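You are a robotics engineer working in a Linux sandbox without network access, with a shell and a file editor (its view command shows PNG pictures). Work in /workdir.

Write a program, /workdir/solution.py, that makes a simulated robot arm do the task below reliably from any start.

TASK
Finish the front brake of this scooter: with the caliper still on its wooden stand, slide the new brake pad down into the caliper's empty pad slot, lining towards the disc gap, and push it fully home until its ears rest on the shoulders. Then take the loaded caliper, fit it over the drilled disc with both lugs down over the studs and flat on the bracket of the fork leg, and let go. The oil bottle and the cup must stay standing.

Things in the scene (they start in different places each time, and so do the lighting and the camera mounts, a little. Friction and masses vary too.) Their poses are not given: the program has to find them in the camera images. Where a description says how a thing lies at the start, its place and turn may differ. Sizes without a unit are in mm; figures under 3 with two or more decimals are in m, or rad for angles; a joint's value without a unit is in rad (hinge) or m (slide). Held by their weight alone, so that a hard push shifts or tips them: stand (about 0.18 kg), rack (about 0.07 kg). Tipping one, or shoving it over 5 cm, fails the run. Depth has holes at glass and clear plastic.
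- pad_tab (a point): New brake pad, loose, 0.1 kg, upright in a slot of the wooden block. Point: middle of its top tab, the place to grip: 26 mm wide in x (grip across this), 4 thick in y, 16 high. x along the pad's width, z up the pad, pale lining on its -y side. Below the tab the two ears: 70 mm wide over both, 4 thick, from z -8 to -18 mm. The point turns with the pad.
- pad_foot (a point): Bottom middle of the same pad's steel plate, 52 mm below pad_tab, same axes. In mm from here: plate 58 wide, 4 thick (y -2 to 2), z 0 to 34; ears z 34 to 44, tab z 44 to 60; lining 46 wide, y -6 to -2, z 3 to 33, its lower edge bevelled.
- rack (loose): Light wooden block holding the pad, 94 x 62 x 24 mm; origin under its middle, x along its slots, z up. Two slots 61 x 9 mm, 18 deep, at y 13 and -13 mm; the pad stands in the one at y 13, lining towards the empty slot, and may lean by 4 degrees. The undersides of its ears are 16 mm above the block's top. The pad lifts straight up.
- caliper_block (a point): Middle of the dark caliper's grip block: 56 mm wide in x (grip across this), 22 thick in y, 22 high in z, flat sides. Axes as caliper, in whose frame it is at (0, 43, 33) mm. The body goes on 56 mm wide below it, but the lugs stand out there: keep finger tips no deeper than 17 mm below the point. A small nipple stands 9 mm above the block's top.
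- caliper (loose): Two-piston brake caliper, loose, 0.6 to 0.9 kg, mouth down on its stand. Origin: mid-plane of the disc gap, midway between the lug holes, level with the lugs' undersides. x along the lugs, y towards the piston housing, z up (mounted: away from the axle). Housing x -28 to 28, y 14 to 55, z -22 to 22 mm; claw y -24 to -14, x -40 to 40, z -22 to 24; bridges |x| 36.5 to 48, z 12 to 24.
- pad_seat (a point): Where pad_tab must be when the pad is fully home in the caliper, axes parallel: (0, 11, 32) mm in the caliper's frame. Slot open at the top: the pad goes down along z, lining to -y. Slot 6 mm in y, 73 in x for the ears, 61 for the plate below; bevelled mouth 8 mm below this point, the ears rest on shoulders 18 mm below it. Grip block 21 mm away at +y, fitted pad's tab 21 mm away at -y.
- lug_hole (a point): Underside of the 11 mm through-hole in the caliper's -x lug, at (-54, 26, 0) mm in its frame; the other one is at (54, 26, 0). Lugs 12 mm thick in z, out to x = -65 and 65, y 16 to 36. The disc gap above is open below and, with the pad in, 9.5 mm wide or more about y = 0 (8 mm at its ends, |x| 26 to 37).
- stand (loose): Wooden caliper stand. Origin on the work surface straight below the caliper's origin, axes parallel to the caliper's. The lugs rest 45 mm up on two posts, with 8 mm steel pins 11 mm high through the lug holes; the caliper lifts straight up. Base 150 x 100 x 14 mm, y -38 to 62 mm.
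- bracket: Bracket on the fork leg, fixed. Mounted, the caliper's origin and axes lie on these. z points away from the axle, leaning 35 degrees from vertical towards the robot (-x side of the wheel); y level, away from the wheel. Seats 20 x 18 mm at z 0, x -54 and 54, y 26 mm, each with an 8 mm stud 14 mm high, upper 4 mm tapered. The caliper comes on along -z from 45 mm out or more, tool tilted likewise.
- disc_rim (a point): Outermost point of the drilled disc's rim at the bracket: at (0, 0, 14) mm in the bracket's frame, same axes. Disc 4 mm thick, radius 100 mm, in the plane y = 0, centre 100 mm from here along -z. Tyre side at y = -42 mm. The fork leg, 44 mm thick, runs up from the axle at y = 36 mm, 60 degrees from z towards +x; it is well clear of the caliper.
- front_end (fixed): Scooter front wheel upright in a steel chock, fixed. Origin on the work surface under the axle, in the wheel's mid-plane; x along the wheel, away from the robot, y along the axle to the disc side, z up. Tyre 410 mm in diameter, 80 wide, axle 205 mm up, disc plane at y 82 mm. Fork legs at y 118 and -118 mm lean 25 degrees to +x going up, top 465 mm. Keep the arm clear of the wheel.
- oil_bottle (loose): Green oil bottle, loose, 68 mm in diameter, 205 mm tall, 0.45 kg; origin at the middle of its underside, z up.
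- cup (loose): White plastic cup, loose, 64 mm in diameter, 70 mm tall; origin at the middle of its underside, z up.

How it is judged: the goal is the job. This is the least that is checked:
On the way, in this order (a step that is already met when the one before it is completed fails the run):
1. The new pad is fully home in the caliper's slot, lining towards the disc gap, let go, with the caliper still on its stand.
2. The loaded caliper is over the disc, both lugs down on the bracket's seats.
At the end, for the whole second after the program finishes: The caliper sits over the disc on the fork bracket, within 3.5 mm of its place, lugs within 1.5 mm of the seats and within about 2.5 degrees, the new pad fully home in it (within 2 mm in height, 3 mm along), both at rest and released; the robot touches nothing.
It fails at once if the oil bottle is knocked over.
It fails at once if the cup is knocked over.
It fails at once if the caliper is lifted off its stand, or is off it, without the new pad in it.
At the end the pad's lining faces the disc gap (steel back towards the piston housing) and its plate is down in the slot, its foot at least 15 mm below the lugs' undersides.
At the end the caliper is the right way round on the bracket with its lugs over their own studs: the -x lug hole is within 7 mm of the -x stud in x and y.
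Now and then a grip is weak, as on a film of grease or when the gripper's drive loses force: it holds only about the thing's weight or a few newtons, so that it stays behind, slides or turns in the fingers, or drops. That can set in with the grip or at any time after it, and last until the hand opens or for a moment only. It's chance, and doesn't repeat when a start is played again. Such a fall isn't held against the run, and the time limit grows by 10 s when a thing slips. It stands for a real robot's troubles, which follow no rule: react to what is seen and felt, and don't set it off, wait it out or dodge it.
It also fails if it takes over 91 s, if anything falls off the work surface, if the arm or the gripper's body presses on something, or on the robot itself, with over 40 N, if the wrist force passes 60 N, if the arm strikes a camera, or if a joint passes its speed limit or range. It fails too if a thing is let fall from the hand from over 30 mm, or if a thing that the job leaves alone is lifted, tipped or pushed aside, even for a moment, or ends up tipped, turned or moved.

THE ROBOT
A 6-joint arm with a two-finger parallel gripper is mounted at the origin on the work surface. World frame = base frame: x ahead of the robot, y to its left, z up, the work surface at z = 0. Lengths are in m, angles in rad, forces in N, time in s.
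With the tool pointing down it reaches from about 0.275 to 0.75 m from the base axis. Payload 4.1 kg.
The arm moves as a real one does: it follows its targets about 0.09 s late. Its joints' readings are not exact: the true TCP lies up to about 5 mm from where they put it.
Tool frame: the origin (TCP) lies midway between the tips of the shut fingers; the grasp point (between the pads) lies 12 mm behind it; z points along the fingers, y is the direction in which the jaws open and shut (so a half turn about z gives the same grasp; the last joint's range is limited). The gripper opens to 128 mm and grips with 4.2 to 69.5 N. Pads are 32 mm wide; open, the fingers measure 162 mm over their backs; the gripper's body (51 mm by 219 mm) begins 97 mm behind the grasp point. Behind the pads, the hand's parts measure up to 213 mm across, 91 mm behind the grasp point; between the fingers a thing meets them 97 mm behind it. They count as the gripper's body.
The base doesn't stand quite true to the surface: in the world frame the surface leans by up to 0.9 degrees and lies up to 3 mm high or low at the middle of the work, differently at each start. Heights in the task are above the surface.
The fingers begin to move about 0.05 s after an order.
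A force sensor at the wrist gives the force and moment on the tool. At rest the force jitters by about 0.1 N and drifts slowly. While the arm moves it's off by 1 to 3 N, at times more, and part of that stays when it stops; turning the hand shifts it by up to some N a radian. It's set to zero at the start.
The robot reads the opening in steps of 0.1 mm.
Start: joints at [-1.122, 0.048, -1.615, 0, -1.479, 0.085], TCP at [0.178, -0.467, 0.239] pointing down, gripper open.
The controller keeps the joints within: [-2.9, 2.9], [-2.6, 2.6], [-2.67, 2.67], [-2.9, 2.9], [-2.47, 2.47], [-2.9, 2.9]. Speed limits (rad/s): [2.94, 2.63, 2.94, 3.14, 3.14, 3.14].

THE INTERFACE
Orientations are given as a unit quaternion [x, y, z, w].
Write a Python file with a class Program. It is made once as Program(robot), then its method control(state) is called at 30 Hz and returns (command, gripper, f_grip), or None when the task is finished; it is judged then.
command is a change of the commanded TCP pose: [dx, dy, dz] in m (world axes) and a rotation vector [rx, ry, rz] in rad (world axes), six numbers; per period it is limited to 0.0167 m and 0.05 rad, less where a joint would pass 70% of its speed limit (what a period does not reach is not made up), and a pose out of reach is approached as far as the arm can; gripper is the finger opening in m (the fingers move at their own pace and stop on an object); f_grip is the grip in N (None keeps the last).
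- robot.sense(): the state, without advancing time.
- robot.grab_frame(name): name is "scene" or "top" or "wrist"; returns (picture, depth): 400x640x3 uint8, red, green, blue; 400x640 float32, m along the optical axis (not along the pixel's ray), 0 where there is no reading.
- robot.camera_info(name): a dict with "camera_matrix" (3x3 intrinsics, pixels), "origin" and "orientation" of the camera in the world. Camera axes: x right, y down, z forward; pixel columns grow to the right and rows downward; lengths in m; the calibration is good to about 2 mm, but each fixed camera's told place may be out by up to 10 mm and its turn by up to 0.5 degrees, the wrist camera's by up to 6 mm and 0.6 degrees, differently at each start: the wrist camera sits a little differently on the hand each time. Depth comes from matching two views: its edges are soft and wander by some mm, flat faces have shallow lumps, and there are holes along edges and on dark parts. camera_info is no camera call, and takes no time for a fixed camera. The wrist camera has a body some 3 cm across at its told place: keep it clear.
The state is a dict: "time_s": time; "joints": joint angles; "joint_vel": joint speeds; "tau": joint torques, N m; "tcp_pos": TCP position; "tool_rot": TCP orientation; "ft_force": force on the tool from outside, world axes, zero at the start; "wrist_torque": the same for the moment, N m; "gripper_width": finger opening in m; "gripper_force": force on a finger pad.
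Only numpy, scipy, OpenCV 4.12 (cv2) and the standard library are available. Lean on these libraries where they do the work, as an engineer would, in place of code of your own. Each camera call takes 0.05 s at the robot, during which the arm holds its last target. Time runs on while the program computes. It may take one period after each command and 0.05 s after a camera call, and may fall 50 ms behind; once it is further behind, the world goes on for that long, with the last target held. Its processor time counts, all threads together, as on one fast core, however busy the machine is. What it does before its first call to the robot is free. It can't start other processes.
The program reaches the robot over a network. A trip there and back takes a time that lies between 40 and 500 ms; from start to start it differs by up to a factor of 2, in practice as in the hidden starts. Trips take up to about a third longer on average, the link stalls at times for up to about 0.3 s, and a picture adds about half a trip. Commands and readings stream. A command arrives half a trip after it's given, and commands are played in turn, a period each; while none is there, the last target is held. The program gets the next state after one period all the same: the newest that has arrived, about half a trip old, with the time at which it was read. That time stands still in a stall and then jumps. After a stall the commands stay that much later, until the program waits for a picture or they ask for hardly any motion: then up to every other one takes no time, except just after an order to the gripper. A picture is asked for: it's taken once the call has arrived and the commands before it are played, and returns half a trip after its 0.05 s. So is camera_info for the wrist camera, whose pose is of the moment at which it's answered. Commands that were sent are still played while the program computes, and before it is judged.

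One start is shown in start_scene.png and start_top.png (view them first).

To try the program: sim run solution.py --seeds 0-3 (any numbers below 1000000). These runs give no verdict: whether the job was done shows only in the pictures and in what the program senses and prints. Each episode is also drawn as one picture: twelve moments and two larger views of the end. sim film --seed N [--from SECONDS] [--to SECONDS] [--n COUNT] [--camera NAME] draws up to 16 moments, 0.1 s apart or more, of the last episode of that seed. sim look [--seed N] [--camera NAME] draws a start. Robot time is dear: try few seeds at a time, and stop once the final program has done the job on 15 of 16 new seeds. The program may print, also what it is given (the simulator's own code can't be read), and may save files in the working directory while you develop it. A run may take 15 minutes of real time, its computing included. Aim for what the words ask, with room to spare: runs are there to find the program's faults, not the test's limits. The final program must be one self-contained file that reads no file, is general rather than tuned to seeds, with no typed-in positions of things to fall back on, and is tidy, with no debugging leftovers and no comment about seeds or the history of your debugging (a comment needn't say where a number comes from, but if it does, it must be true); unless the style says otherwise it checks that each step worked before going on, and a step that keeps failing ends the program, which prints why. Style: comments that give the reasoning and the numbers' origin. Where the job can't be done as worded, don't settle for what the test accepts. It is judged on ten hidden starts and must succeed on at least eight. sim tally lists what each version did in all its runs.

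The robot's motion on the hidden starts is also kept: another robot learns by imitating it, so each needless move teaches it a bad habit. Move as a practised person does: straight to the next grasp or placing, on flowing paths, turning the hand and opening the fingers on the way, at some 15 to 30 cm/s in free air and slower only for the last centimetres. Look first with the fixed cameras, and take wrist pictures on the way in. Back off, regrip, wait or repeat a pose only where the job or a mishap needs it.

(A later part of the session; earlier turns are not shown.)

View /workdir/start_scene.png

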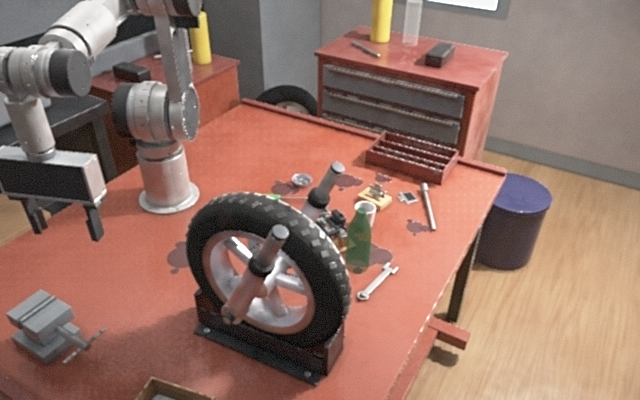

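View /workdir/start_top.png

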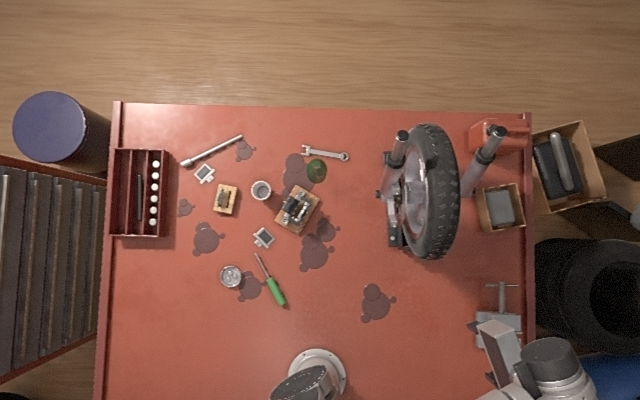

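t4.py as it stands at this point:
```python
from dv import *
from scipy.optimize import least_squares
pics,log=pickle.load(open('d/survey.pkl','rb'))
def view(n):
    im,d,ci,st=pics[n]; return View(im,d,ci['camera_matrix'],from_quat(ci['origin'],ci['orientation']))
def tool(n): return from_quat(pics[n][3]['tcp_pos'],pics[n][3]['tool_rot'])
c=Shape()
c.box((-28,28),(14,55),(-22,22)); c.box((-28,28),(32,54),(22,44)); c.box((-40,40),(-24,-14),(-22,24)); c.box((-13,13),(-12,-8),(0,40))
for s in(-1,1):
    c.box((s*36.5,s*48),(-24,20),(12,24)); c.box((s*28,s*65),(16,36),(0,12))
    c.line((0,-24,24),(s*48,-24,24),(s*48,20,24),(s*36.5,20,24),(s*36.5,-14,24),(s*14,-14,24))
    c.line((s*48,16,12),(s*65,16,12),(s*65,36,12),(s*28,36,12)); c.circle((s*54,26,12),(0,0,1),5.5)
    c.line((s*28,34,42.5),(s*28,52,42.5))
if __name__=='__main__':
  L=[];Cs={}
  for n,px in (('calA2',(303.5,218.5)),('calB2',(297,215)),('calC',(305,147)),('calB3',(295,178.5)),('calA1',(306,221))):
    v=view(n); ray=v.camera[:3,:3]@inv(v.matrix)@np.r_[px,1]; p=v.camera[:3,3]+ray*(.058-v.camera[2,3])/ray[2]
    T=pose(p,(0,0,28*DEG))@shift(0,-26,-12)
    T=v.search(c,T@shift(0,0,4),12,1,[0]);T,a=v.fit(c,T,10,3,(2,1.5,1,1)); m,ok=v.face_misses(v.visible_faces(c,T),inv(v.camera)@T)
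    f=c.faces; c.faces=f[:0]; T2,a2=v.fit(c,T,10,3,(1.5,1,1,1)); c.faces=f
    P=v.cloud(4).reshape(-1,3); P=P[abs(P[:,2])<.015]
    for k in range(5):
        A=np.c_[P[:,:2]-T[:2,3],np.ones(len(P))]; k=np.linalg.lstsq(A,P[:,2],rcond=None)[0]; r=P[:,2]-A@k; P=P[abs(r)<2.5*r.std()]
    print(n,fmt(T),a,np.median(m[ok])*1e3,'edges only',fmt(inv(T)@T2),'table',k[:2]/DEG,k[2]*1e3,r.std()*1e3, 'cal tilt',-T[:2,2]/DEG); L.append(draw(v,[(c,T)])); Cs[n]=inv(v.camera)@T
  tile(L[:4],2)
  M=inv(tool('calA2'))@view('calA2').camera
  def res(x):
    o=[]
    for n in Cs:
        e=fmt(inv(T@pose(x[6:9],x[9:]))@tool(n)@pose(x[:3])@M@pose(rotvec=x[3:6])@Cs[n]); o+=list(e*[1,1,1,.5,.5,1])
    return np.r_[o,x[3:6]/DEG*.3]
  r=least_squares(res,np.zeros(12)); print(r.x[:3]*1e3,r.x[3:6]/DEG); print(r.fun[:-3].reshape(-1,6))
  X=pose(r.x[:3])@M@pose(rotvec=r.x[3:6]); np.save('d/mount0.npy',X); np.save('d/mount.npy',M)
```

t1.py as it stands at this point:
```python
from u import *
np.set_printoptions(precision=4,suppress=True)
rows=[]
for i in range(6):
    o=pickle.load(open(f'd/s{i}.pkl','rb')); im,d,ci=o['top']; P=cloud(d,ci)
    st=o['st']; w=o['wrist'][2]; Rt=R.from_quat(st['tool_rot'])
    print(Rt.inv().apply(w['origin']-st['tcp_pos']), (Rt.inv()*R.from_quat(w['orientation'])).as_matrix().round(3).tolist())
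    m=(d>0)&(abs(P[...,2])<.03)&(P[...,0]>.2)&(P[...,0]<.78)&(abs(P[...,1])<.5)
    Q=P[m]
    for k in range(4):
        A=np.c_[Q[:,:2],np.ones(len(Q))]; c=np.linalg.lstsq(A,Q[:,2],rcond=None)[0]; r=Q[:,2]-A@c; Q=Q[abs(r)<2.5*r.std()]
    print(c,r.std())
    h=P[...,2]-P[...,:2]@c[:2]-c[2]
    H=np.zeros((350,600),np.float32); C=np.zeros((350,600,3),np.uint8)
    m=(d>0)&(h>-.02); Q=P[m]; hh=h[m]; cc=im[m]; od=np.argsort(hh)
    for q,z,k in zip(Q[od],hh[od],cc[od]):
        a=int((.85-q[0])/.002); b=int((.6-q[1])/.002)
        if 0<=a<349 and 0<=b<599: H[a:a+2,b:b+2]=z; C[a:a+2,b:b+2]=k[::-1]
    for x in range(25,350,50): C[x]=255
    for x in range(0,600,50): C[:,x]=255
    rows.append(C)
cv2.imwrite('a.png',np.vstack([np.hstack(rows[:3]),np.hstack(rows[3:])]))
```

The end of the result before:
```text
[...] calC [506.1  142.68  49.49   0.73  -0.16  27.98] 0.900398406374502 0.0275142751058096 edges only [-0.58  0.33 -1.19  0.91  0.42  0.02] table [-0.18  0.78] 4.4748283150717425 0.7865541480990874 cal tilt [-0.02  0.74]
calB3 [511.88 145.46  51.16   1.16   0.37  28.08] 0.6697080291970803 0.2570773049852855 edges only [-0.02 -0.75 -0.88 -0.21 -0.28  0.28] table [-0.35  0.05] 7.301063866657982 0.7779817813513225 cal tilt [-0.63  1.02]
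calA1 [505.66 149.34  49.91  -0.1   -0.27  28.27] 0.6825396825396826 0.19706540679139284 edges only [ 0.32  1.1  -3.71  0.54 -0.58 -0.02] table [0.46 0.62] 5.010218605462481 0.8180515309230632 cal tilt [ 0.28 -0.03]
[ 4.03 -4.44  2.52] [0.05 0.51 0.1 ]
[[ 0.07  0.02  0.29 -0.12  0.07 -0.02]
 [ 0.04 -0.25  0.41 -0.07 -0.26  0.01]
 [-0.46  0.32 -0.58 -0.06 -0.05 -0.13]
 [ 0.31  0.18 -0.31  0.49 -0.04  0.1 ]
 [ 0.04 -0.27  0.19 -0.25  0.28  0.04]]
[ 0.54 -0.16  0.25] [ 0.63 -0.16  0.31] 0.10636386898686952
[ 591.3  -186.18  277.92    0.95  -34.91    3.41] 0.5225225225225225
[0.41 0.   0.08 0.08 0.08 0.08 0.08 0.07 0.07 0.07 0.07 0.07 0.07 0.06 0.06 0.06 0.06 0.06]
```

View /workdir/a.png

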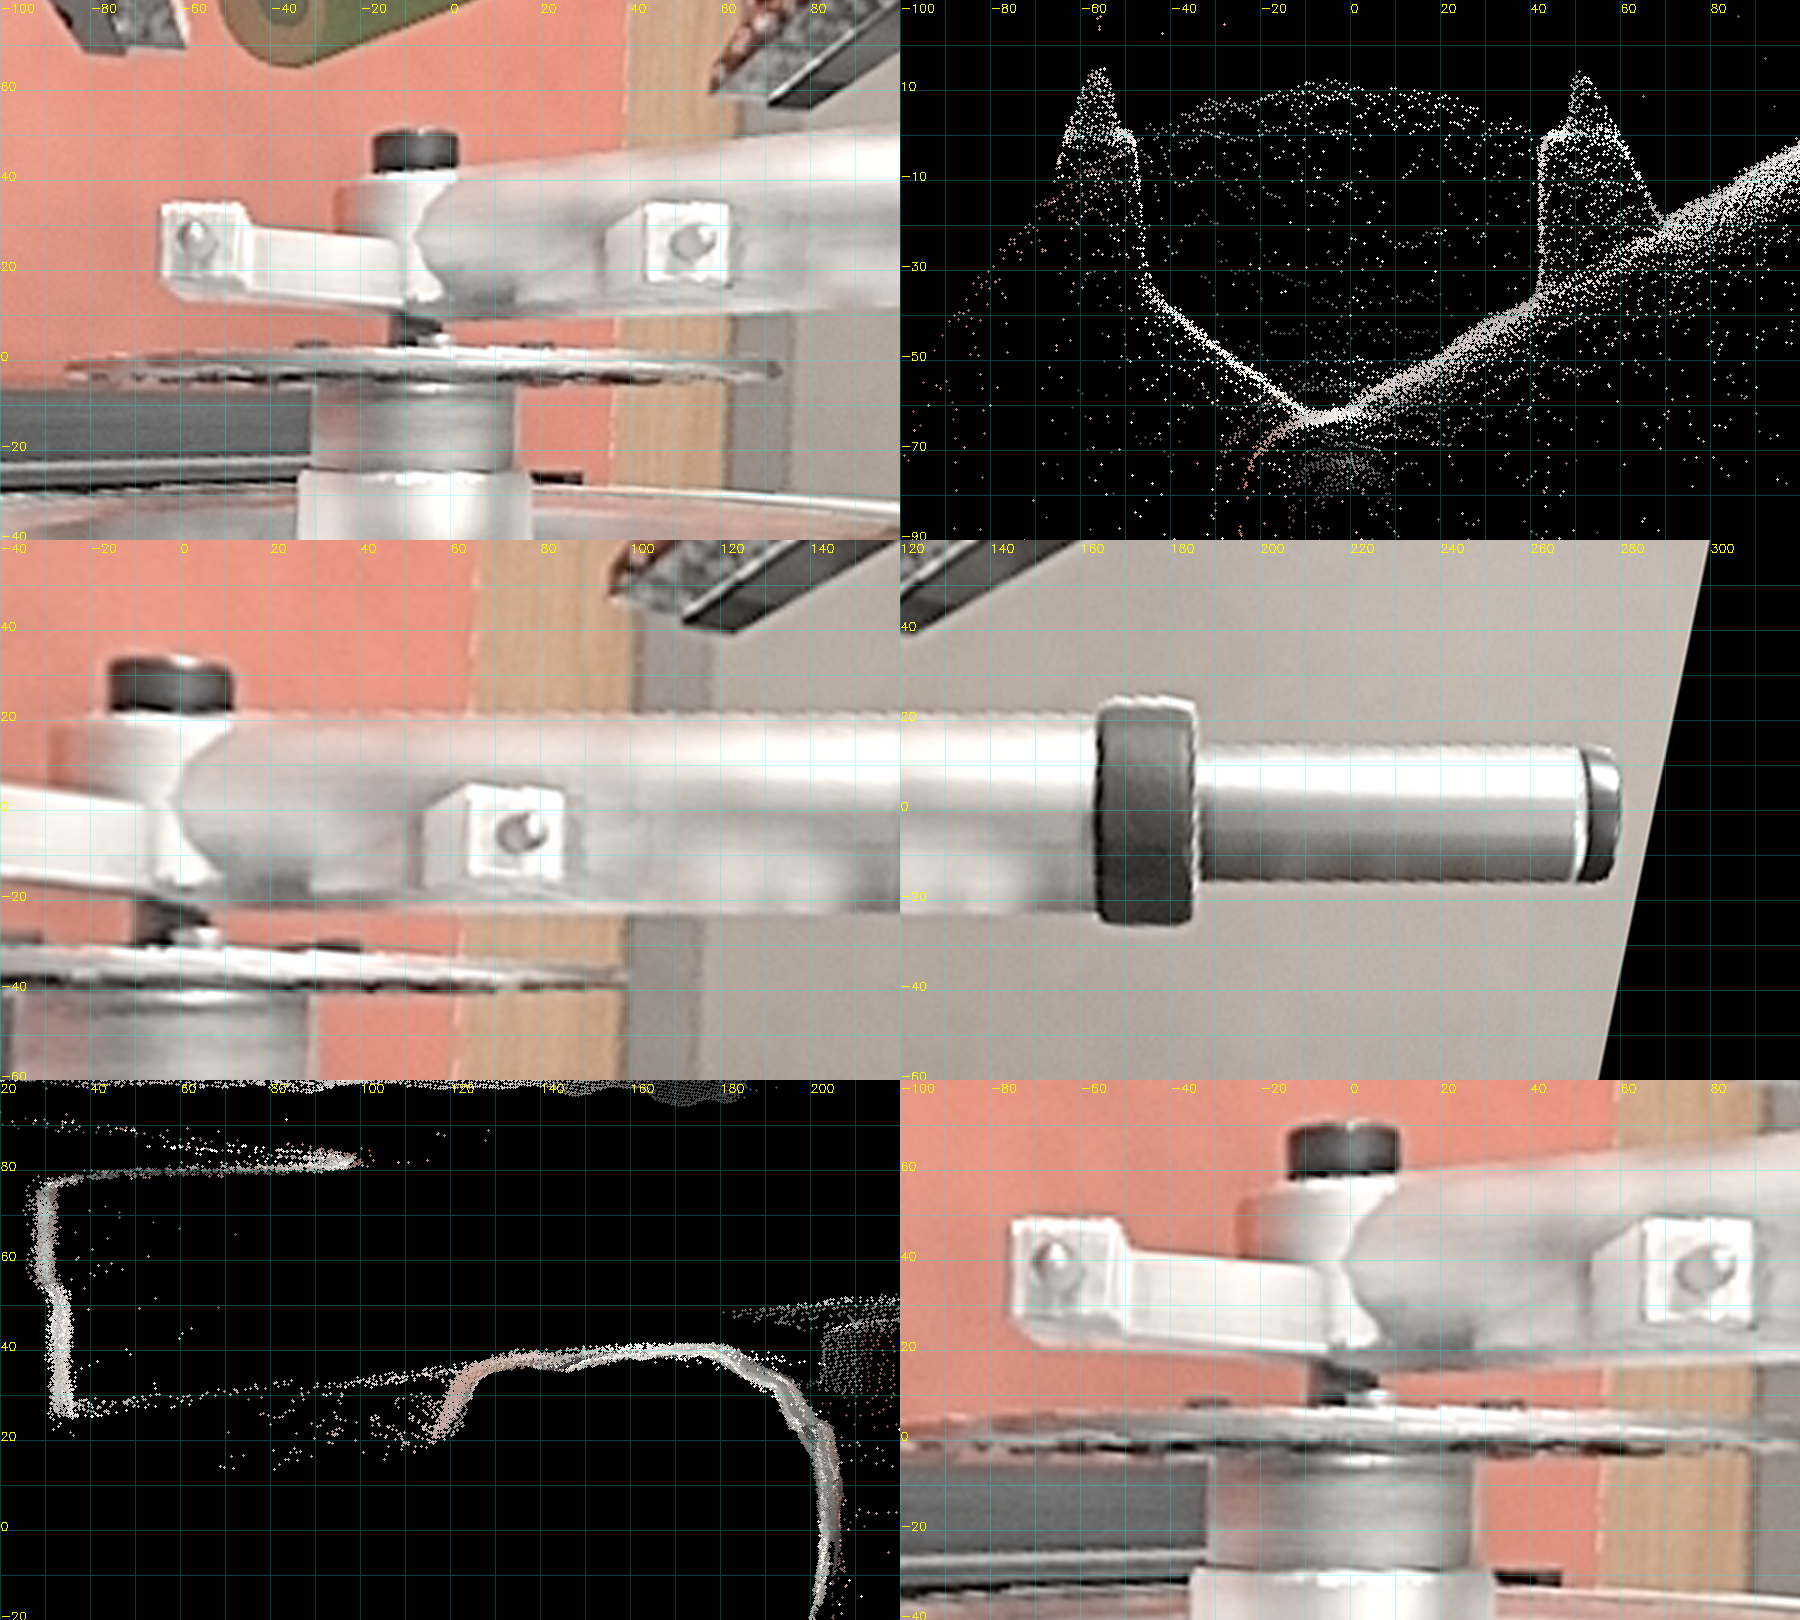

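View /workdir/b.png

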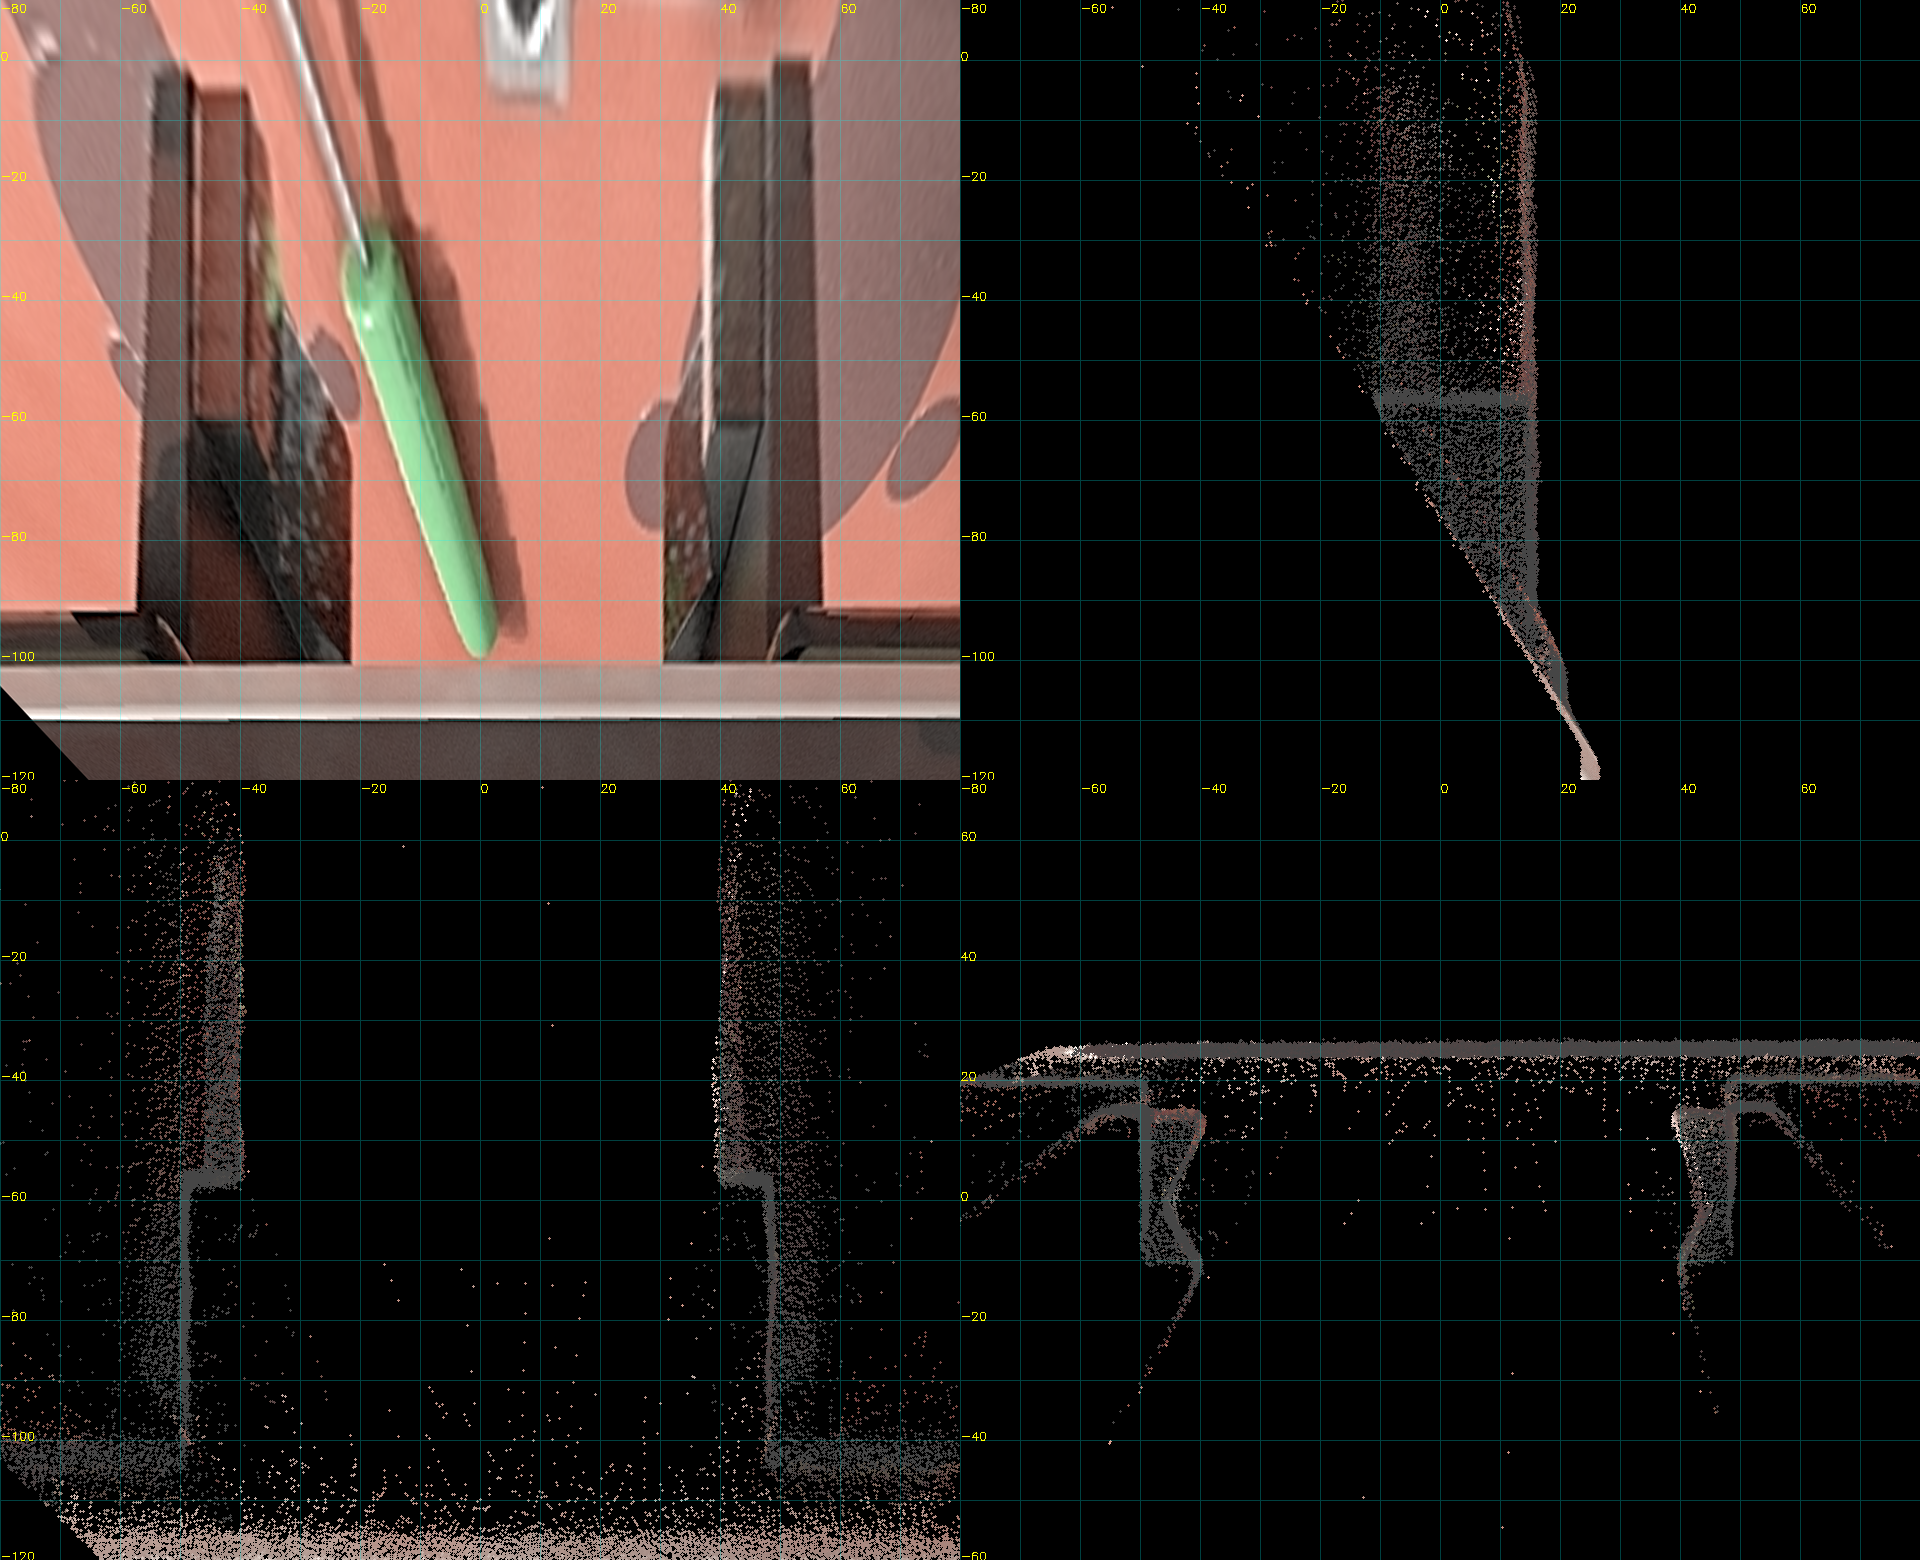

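```bash
cd /workdir; cat > t6.py <<'E'
from t4 import *
X0=np.load('d/mount0.npy'); M=np.load('d/mount.npy')
def hand(w,p):
    xo,xp,L,zb,yo,yi=p; h=Shape(); w=w*500
    for s in(-1,1):
        a,b,c=s*(w+yi),s*(w+9),s*(w+yo)
        h.box((-xp,xp),(a,b),(-L,0),3,2.5); h.box((-xo,xo),(b,c),(-103,0),5,3)
        h.line((xo,c,-85),(xo,c,0)); h.line((xo,s*(w+17),0),(xo,b,0)); h.line((xp,b,0),(xp,s*w,0)); h.line((xp,a,0),(xp,a,-20))
        h.line((xp,b,-L),(xp,s*w,-L)); h.line((-xp,a,0),(-xp,a,-45))
    h.box((-25.5,25.5),(-109,109),(-160,-zb),8,5); h.line((25.5,-w,-zb),(25.5,w,-zb))
    return h
D=[]
for i in range(6):
    o=pickle.load(open(f'd/s{i}.pkl','rb')); im,d,ci=o['wrist']; D.append([View(im,d,ci['camera_matrix'],M),o['st']['gripper_width'],None])
for n in('calC','rackA1','brA1','rackB2'):
    v=view(n); v.camera=M; D.append([v,pics[n][3]['gripper_width'],None])
p=np.array([17,16,57,115.5,17,0.])
for it in range(6):
    for k in D:
        v,w,T=k; h=hand(w,p)
        if T is None: T,_=v.fit(h,np.eye(4),4,.4,(12,8,5,3),edges=False); print('depth',fmt(T)); T=v.search(h,T,3,.75,[0])
        k[2],a=v.fit(h,T,4,.6,(3,2,1.5,1,1))
        if it in(0,5): X=inv(k[2])@M; print(fmt(k[2]),'cam',(X-M)[:3,3]*1e3,a)
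    E=[]
    for v,w,T in D:
        h=hand(w,p); C=inv(v.camera)@T; m,s,pl=v.edge_misses(h.edges,C,1.5); s=s*~h.hides(apply(inv(T),M[:3,3]),h.edges[:,:3],-.0002); E.append((h.edges[:,:3],m,s,pl))
    def res(x):
        return np.concatenate([np.sqrt(s)*(((apply(pose(y[:3]*MM,y[3:]*DEG),hand(w,x[:6]).edges[:,:3])-e)*pl).sum(1)-m) for (v,w,T),(e,m,s,pl),y in zip(D,E,x[6:].reshape(-1,6))]+[x[6:]*.3])
    p=least_squares(res,np.r_[p,np.zeros(60)],loss='cauchy',f_scale=.5,max_nfev=6).x[:6]; print(p)
print('handeye',fmt(M@inv(X0)))
tile([draw(v,[(hand(w,p),T)],4,(480,130),(300,265)) for v,w,T in (D[0],D[3],D[6])],1)
E
python3 t6.py
```

View /workdir/a.png

```text
depth [-4.3   3.05 -2.05  0.17  0.09 -0.03]
[-5.21  1.32 -2.22  0.91 -0.39  0.21] cam [ 3.98 -4.62  1.48] 0.6708074534161491
depth [-3.24 -2.43 -1.78  0.09  0.06 -0.09]
[-4.53 -4.43 -1.65  0.73 -0.6   0.33] cam [2.66 1.57 0.62] 0.61875
depth [-5.49  1.67  1.22 -0.15  0.16  0.13]
[-6.53  3.58  0.97 -0.61 -0.37  0.17] cam [ 5.33 -1.75 -1.3 ] 0.7204968944099379
depth [-0.65  1.49 -3.04  0.12  0.01  0.  ]
[-1.58 -0.23 -3.39  0.68 -0.45  0.4 ] cam [ 0.22 -2.52  2.65] 0.6770186335403726
depth [ 0.2   1.35  4.36 -0.02 -0.02 -0.1 ]
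[-0.89  0.04  4.29  0.62 -0.46  0.08] cam [-0.68 -2.29 -5.04] 0.7515923566878981
depth [ 2.88  2.79  2.19 -0.01 -0.03  0.06]
[ 2.6   1.33  1.92  0.36 -0.25  0.63] cam [-3.29 -3.29 -2.31] 0.6709677419354839
depth [-4.2   0.   -2.08  0.27  0.11 -0.1 ]
[-5.47  1.57 -2.12  0.75 -0.49  0.06] cam [ 3.87 -4.15  1.29] 0.7310344827586207
depth [-4.23 -0.   -1.78  0.12  0.08 -0.08]
[-6.24  2.94 -1.82  0.07 -0.68 -0.4 ] cam [ 3.86 -2.65  0.91] 0.8444444444444444
depth [-4.32  0.   -1.93  0.25  0.09 -0.1 ]
[-5.44  1.84 -2.08  0.45 -0.43 -0.04] cam [ 4.01 -3.26  1.41] 0.7379310344827587
depth [-4.19 -0.   -2.21  0.06  0.14 -0.04]
[-5.99  2.32 -1.87  0.51 -0.64  0.25] cam [ 3.93 -4.34  0.91] 0.6929133858267716
[ 16.64  15.26  58.02 118.28  16.05  -0.1 ]
[ 15.65  14.52  60.27 121.67  16.22  -0.13]
[ 15.57  14.26  61.65 124.29  15.76  -0.3 ]
[ 15.58  14.18  62.81 125.47  15.76  -0.37]
[ 15.54  14.16  64.15 126.74  15.74  -0.39]
[-4.43  2.75 -1.58  0.49 -0.91 -0.13] cam [ 1.36 -4.23  0.3 ] 0.2727272727272727
[-4.17 -2.13  5.06  0.37 -1.15  0.52] cam [ 0.36  0.2  -6.63] 0.6352201257861635
[-5.72  2.4   8.19 -0.16 -1.05  0.43] cam [ 2.15 -2.38 -9.49] 0.5164835164835165
[-1.02  1.43 -2.14  0.49 -0.87  0.18] cam [-1.83 -3.3   0.95] 0.3253012048192771
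[-0.33  1.43 10.99  0.16 -1.2  -0.18] cam [ -4.    -1.8  -12.46] 0.5967741935483871
[ 3.08  2.97  9.19 -0.02 -0.88  0.42] cam [ -6.08  -3.36 -10.18] 0.6363636363636364
[-4.23  2.69  0.25  1.54 -0.31  0.64] cam [ 3.31 -8.72 -0.98] 0.4423076923076923
[-3.35  2.69  2.99  0.49  0.55 -0.16] cam [ 5.18 -4.16 -2.4 ] 0.6615384615384615
[-4.25  2.45  3.03  1.81 -0.07  0.62] cam [ 4.12 -9.42 -3.5 ] 0.6827586206896552
[-3.79  2.42  4.85  0.68  0.3   0.17] cam [ 4.88 -4.96 -4.62] 0.5433070866141733
[ 15.53  14.16  64.88 127.38  15.55  -0.46]
handeye [-4.2   2.71 -2.72  0.51 -0.05  0.02]
```

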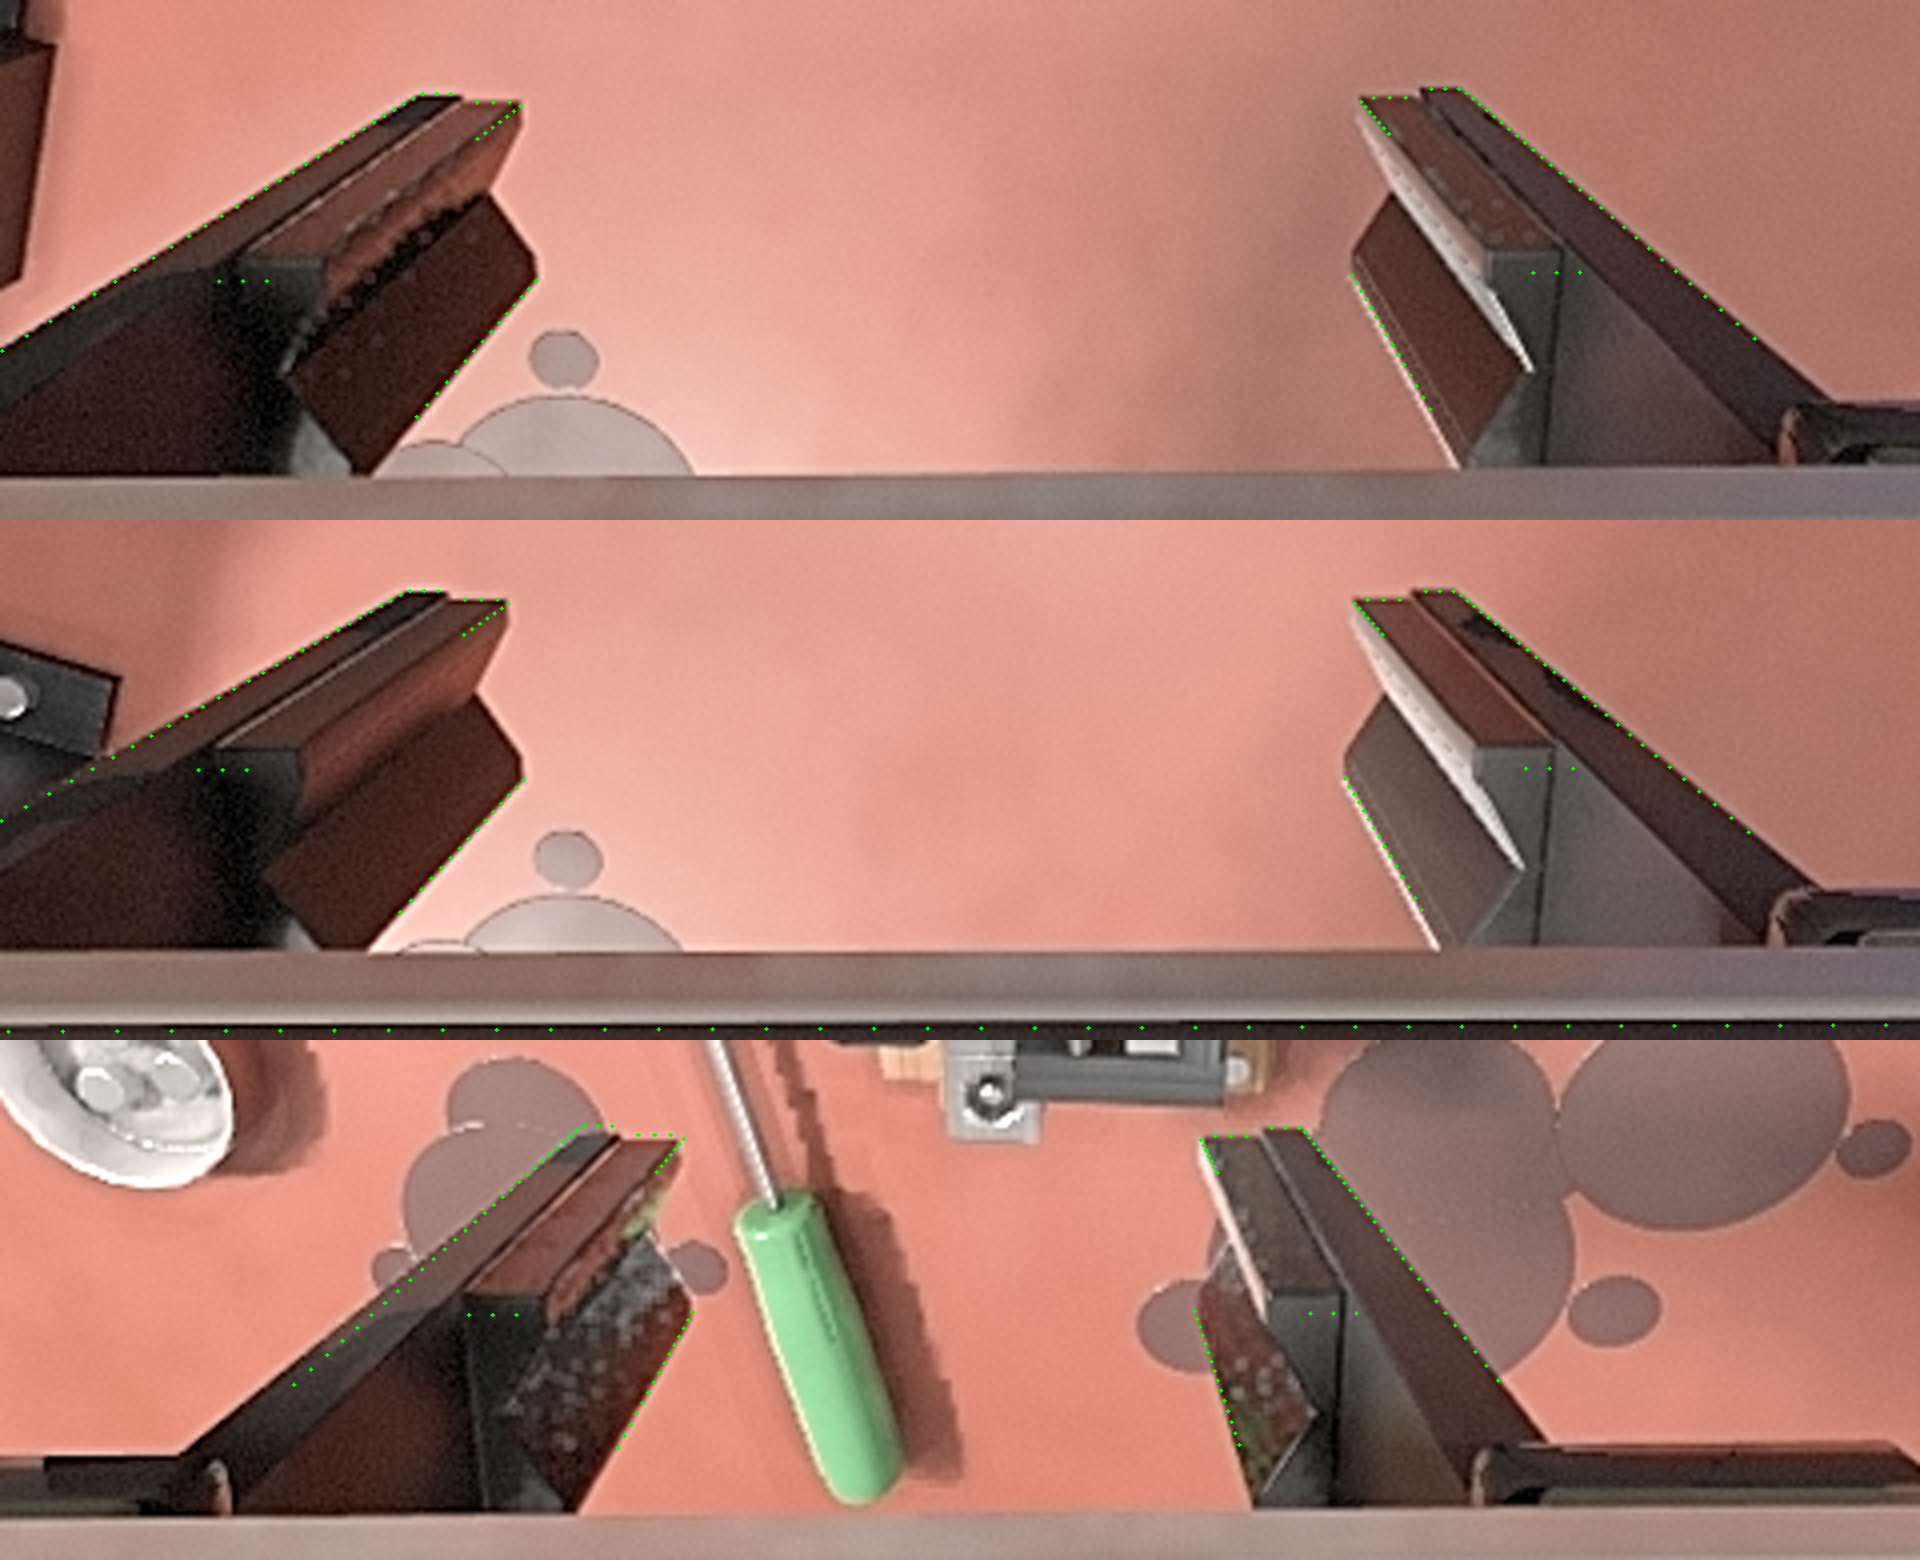

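```bash
cd /workdir; cat > t6.py <<'E'
from t4 import *
X0=np.load('d/mount0.npy'); M=np.load('d/mount.npy')
def hand(w,p):
    xo,xp,L,zb,yo,yi,yb,xb,xf,xq=p; h=Shape(); w=w*500
    def line(a,b,n):
        P=np.linspace(a,b,n); h.edges=np.vstack([h.edges,np.c_[P*MM,np.tile(unit(P[1]-P[0]),(n,1))]])
    for s in(-1,1):
        a,b,c=s*(w+yi),s*(w+9),s*(w+yo)
        line((xo,s*(w+yb),-80),(xo,c,-2),25); line((xo,s*(w+14),0),(xo,s*(w+10),0),4); line((xp,s*(w+7),0),(xp,s*(w+1),0),4); line((xp,a,-2),(xp,a,-20),5)
        line((xp,s*(w+7),-L),(xp,s*(w+1),-L),4); line((-xp,a,-2),(-xp,a,-45),15)
        h.add_faces(grid([-8,8,10,12],[s*(w+5),s*(w+6.5)],[-L]),[0,0,-1.])
        h.add_faces(grid([xq],[s*(w+13)],np.arange(-85,-20,6)),[1.,0,0])
        h.add_faces(grid([4,8,11],[s*(w+9)],np.arange(-78,-60,4)),[0,-s*1.,0])
    h.add_faces(grid([xf],np.arange(-35,65,8),np.arange(-140,-125,4)),[1.,0,0]); line((xb,-w+2,-zb),(xb,w-2,-zb),25)
    return h
D=[]
I=[[-4.5,2.7,-2.2],[-3.5,-2.43,-1.7],[-5.7,2.4,1.1],[-1,1.45,-3.1],[0,1.4,4.3],[2.9,2.9,2.1]]
for i in range(6):
    o=pickle.load(open(f'd/s{i}.pkl','rb')); im,d,ci=o['wrist']; D.append([View(im,d,ci['camera_matrix'],M),o['st']['gripper_width'],i])
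for n in('calC','rackA1','brA1','rackB2','calA1','brB1'):
    v=view(n); v.camera=M; D.append([v,pics[n][3]['gripper_width'],0])
x=np.r_[15.7,14.5,56.5,115,15.5,0,17,25.5,25.5,15.7,np.c_[I,np.zeros((6,3))].ravel()]
def TT(x,i): y=x[10+6*i:16+6*i]; return pose(y[:3]*MM,y[3:]*DEG)
for reach in (4,4,3,3,2,2,1.5,1,1):
    E=[]
    for v,w,i in D:
        h=hand(w,x[:10]); T=TT(x,i); C=inv(v.camera)@T; E.append((h,T,*v.edge_misses(h.edges,C,reach),*v.face_misses(h.faces,C)))
    def res(x):
        o=[]
        for (v,w,i),(h0,T,m,s,pl,fm,ok) in zip(D,E):
            h=hand(w,x[:10]); A=inv(T)@TT(x,i)
            o+=[np.sqrt(s)*(((apply(A,h.edges[:,:3])-h0.edges[:,:3])*pl).sum(1)-m), ok*500*(((apply(A,h.faces[:,:3])-h0.faces[:,:3])*h0.faces[:,3:]).sum(1)-fm)]
        return np.concatenate(o)
    r=least_squares(res,x,loss='cauchy',f_scale=.3*reach,max_nfev=8); x=r.x; print(x[:10],np.median(abs(r.fun)))
for i in range(6): print(fmt(TT(x,i)),(inv(TT(x,i))@M-M)[:3,3]*1e3)
print('handeye',fmt(M@inv(X0)))
tile([draw(v,[(hand(w,x[:10]),TT(x,i))],4,(480,130),(300,265)) for v,w,i in (D[0],D[3],D[6])],1)
E
python3 t6.py
```

View /workdir/a.png

```text
[ 15.53  14.39  57.83 114.95  15.53  -0.12  17.62  24.54  25.17  15.43] 0.16553403230504976
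[ 15.51  14.37  57.83 114.52  15.5   -0.14  17.69  24.33  25.28  15.46] 0.16477419333381296
[ 15.52  14.33  58.03 114.63  15.53  -0.14  17.68  24.24  25.27  15.46] 0.1634042432348601
[ 15.52  14.32  58.08 114.57  15.55  -0.14  17.67  24.15  25.22  15.45] 0.16064194139723187
[ 15.54  14.24  58.52 115.56  15.61  -0.15  17.62  24.41  25.13  15.48] 0.16577774746897356
[ 15.54  14.23  58.61 115.99  15.64  -0.14  17.61  24.6   25.09  15.5 ] 0.16372229487972415
[ 15.56  14.23  58.65 116.65  15.62  -0.13  17.63  25.05  25.17  15.54] 0.15919893005438115
[ 15.6   14.23  58.74 116.88  15.61  -0.12  17.65  25.21  25.24  15.6 ] 0.15651091828518987
[ 15.6   14.23  58.73 116.97  15.61  -0.12  17.65  25.27  25.23  15.58] 0.1531585776488411
[-4.61  2.57 -0.48  0.29 -0.16 -0.21] [ 4.02 -3.27  0.2 ]
[-3.96 -2.99  0.14 -0.18 -0.36 -0.22] [ 2.67  3.89 -0.53]
[-5.55  2.19  2.56 -0.43 -0.02  0.27] [ 5.56 -1.09 -2.46]
[-1.11  1.2  -1.57  0.05 -0.25 -0.03] [ 0.28 -1.31  1.25]
[-0.07  1.23  5.83 -0.17 -0.19 -0.37] [-0.7  -0.2  -6.02]
[ 3.25  2.74  3.79 -0.27  0.02  0.26] [-3.11 -2.1  -3.69]
handeye [-4.2   2.71 -2.72  0.51 -0.05  0.02]
```

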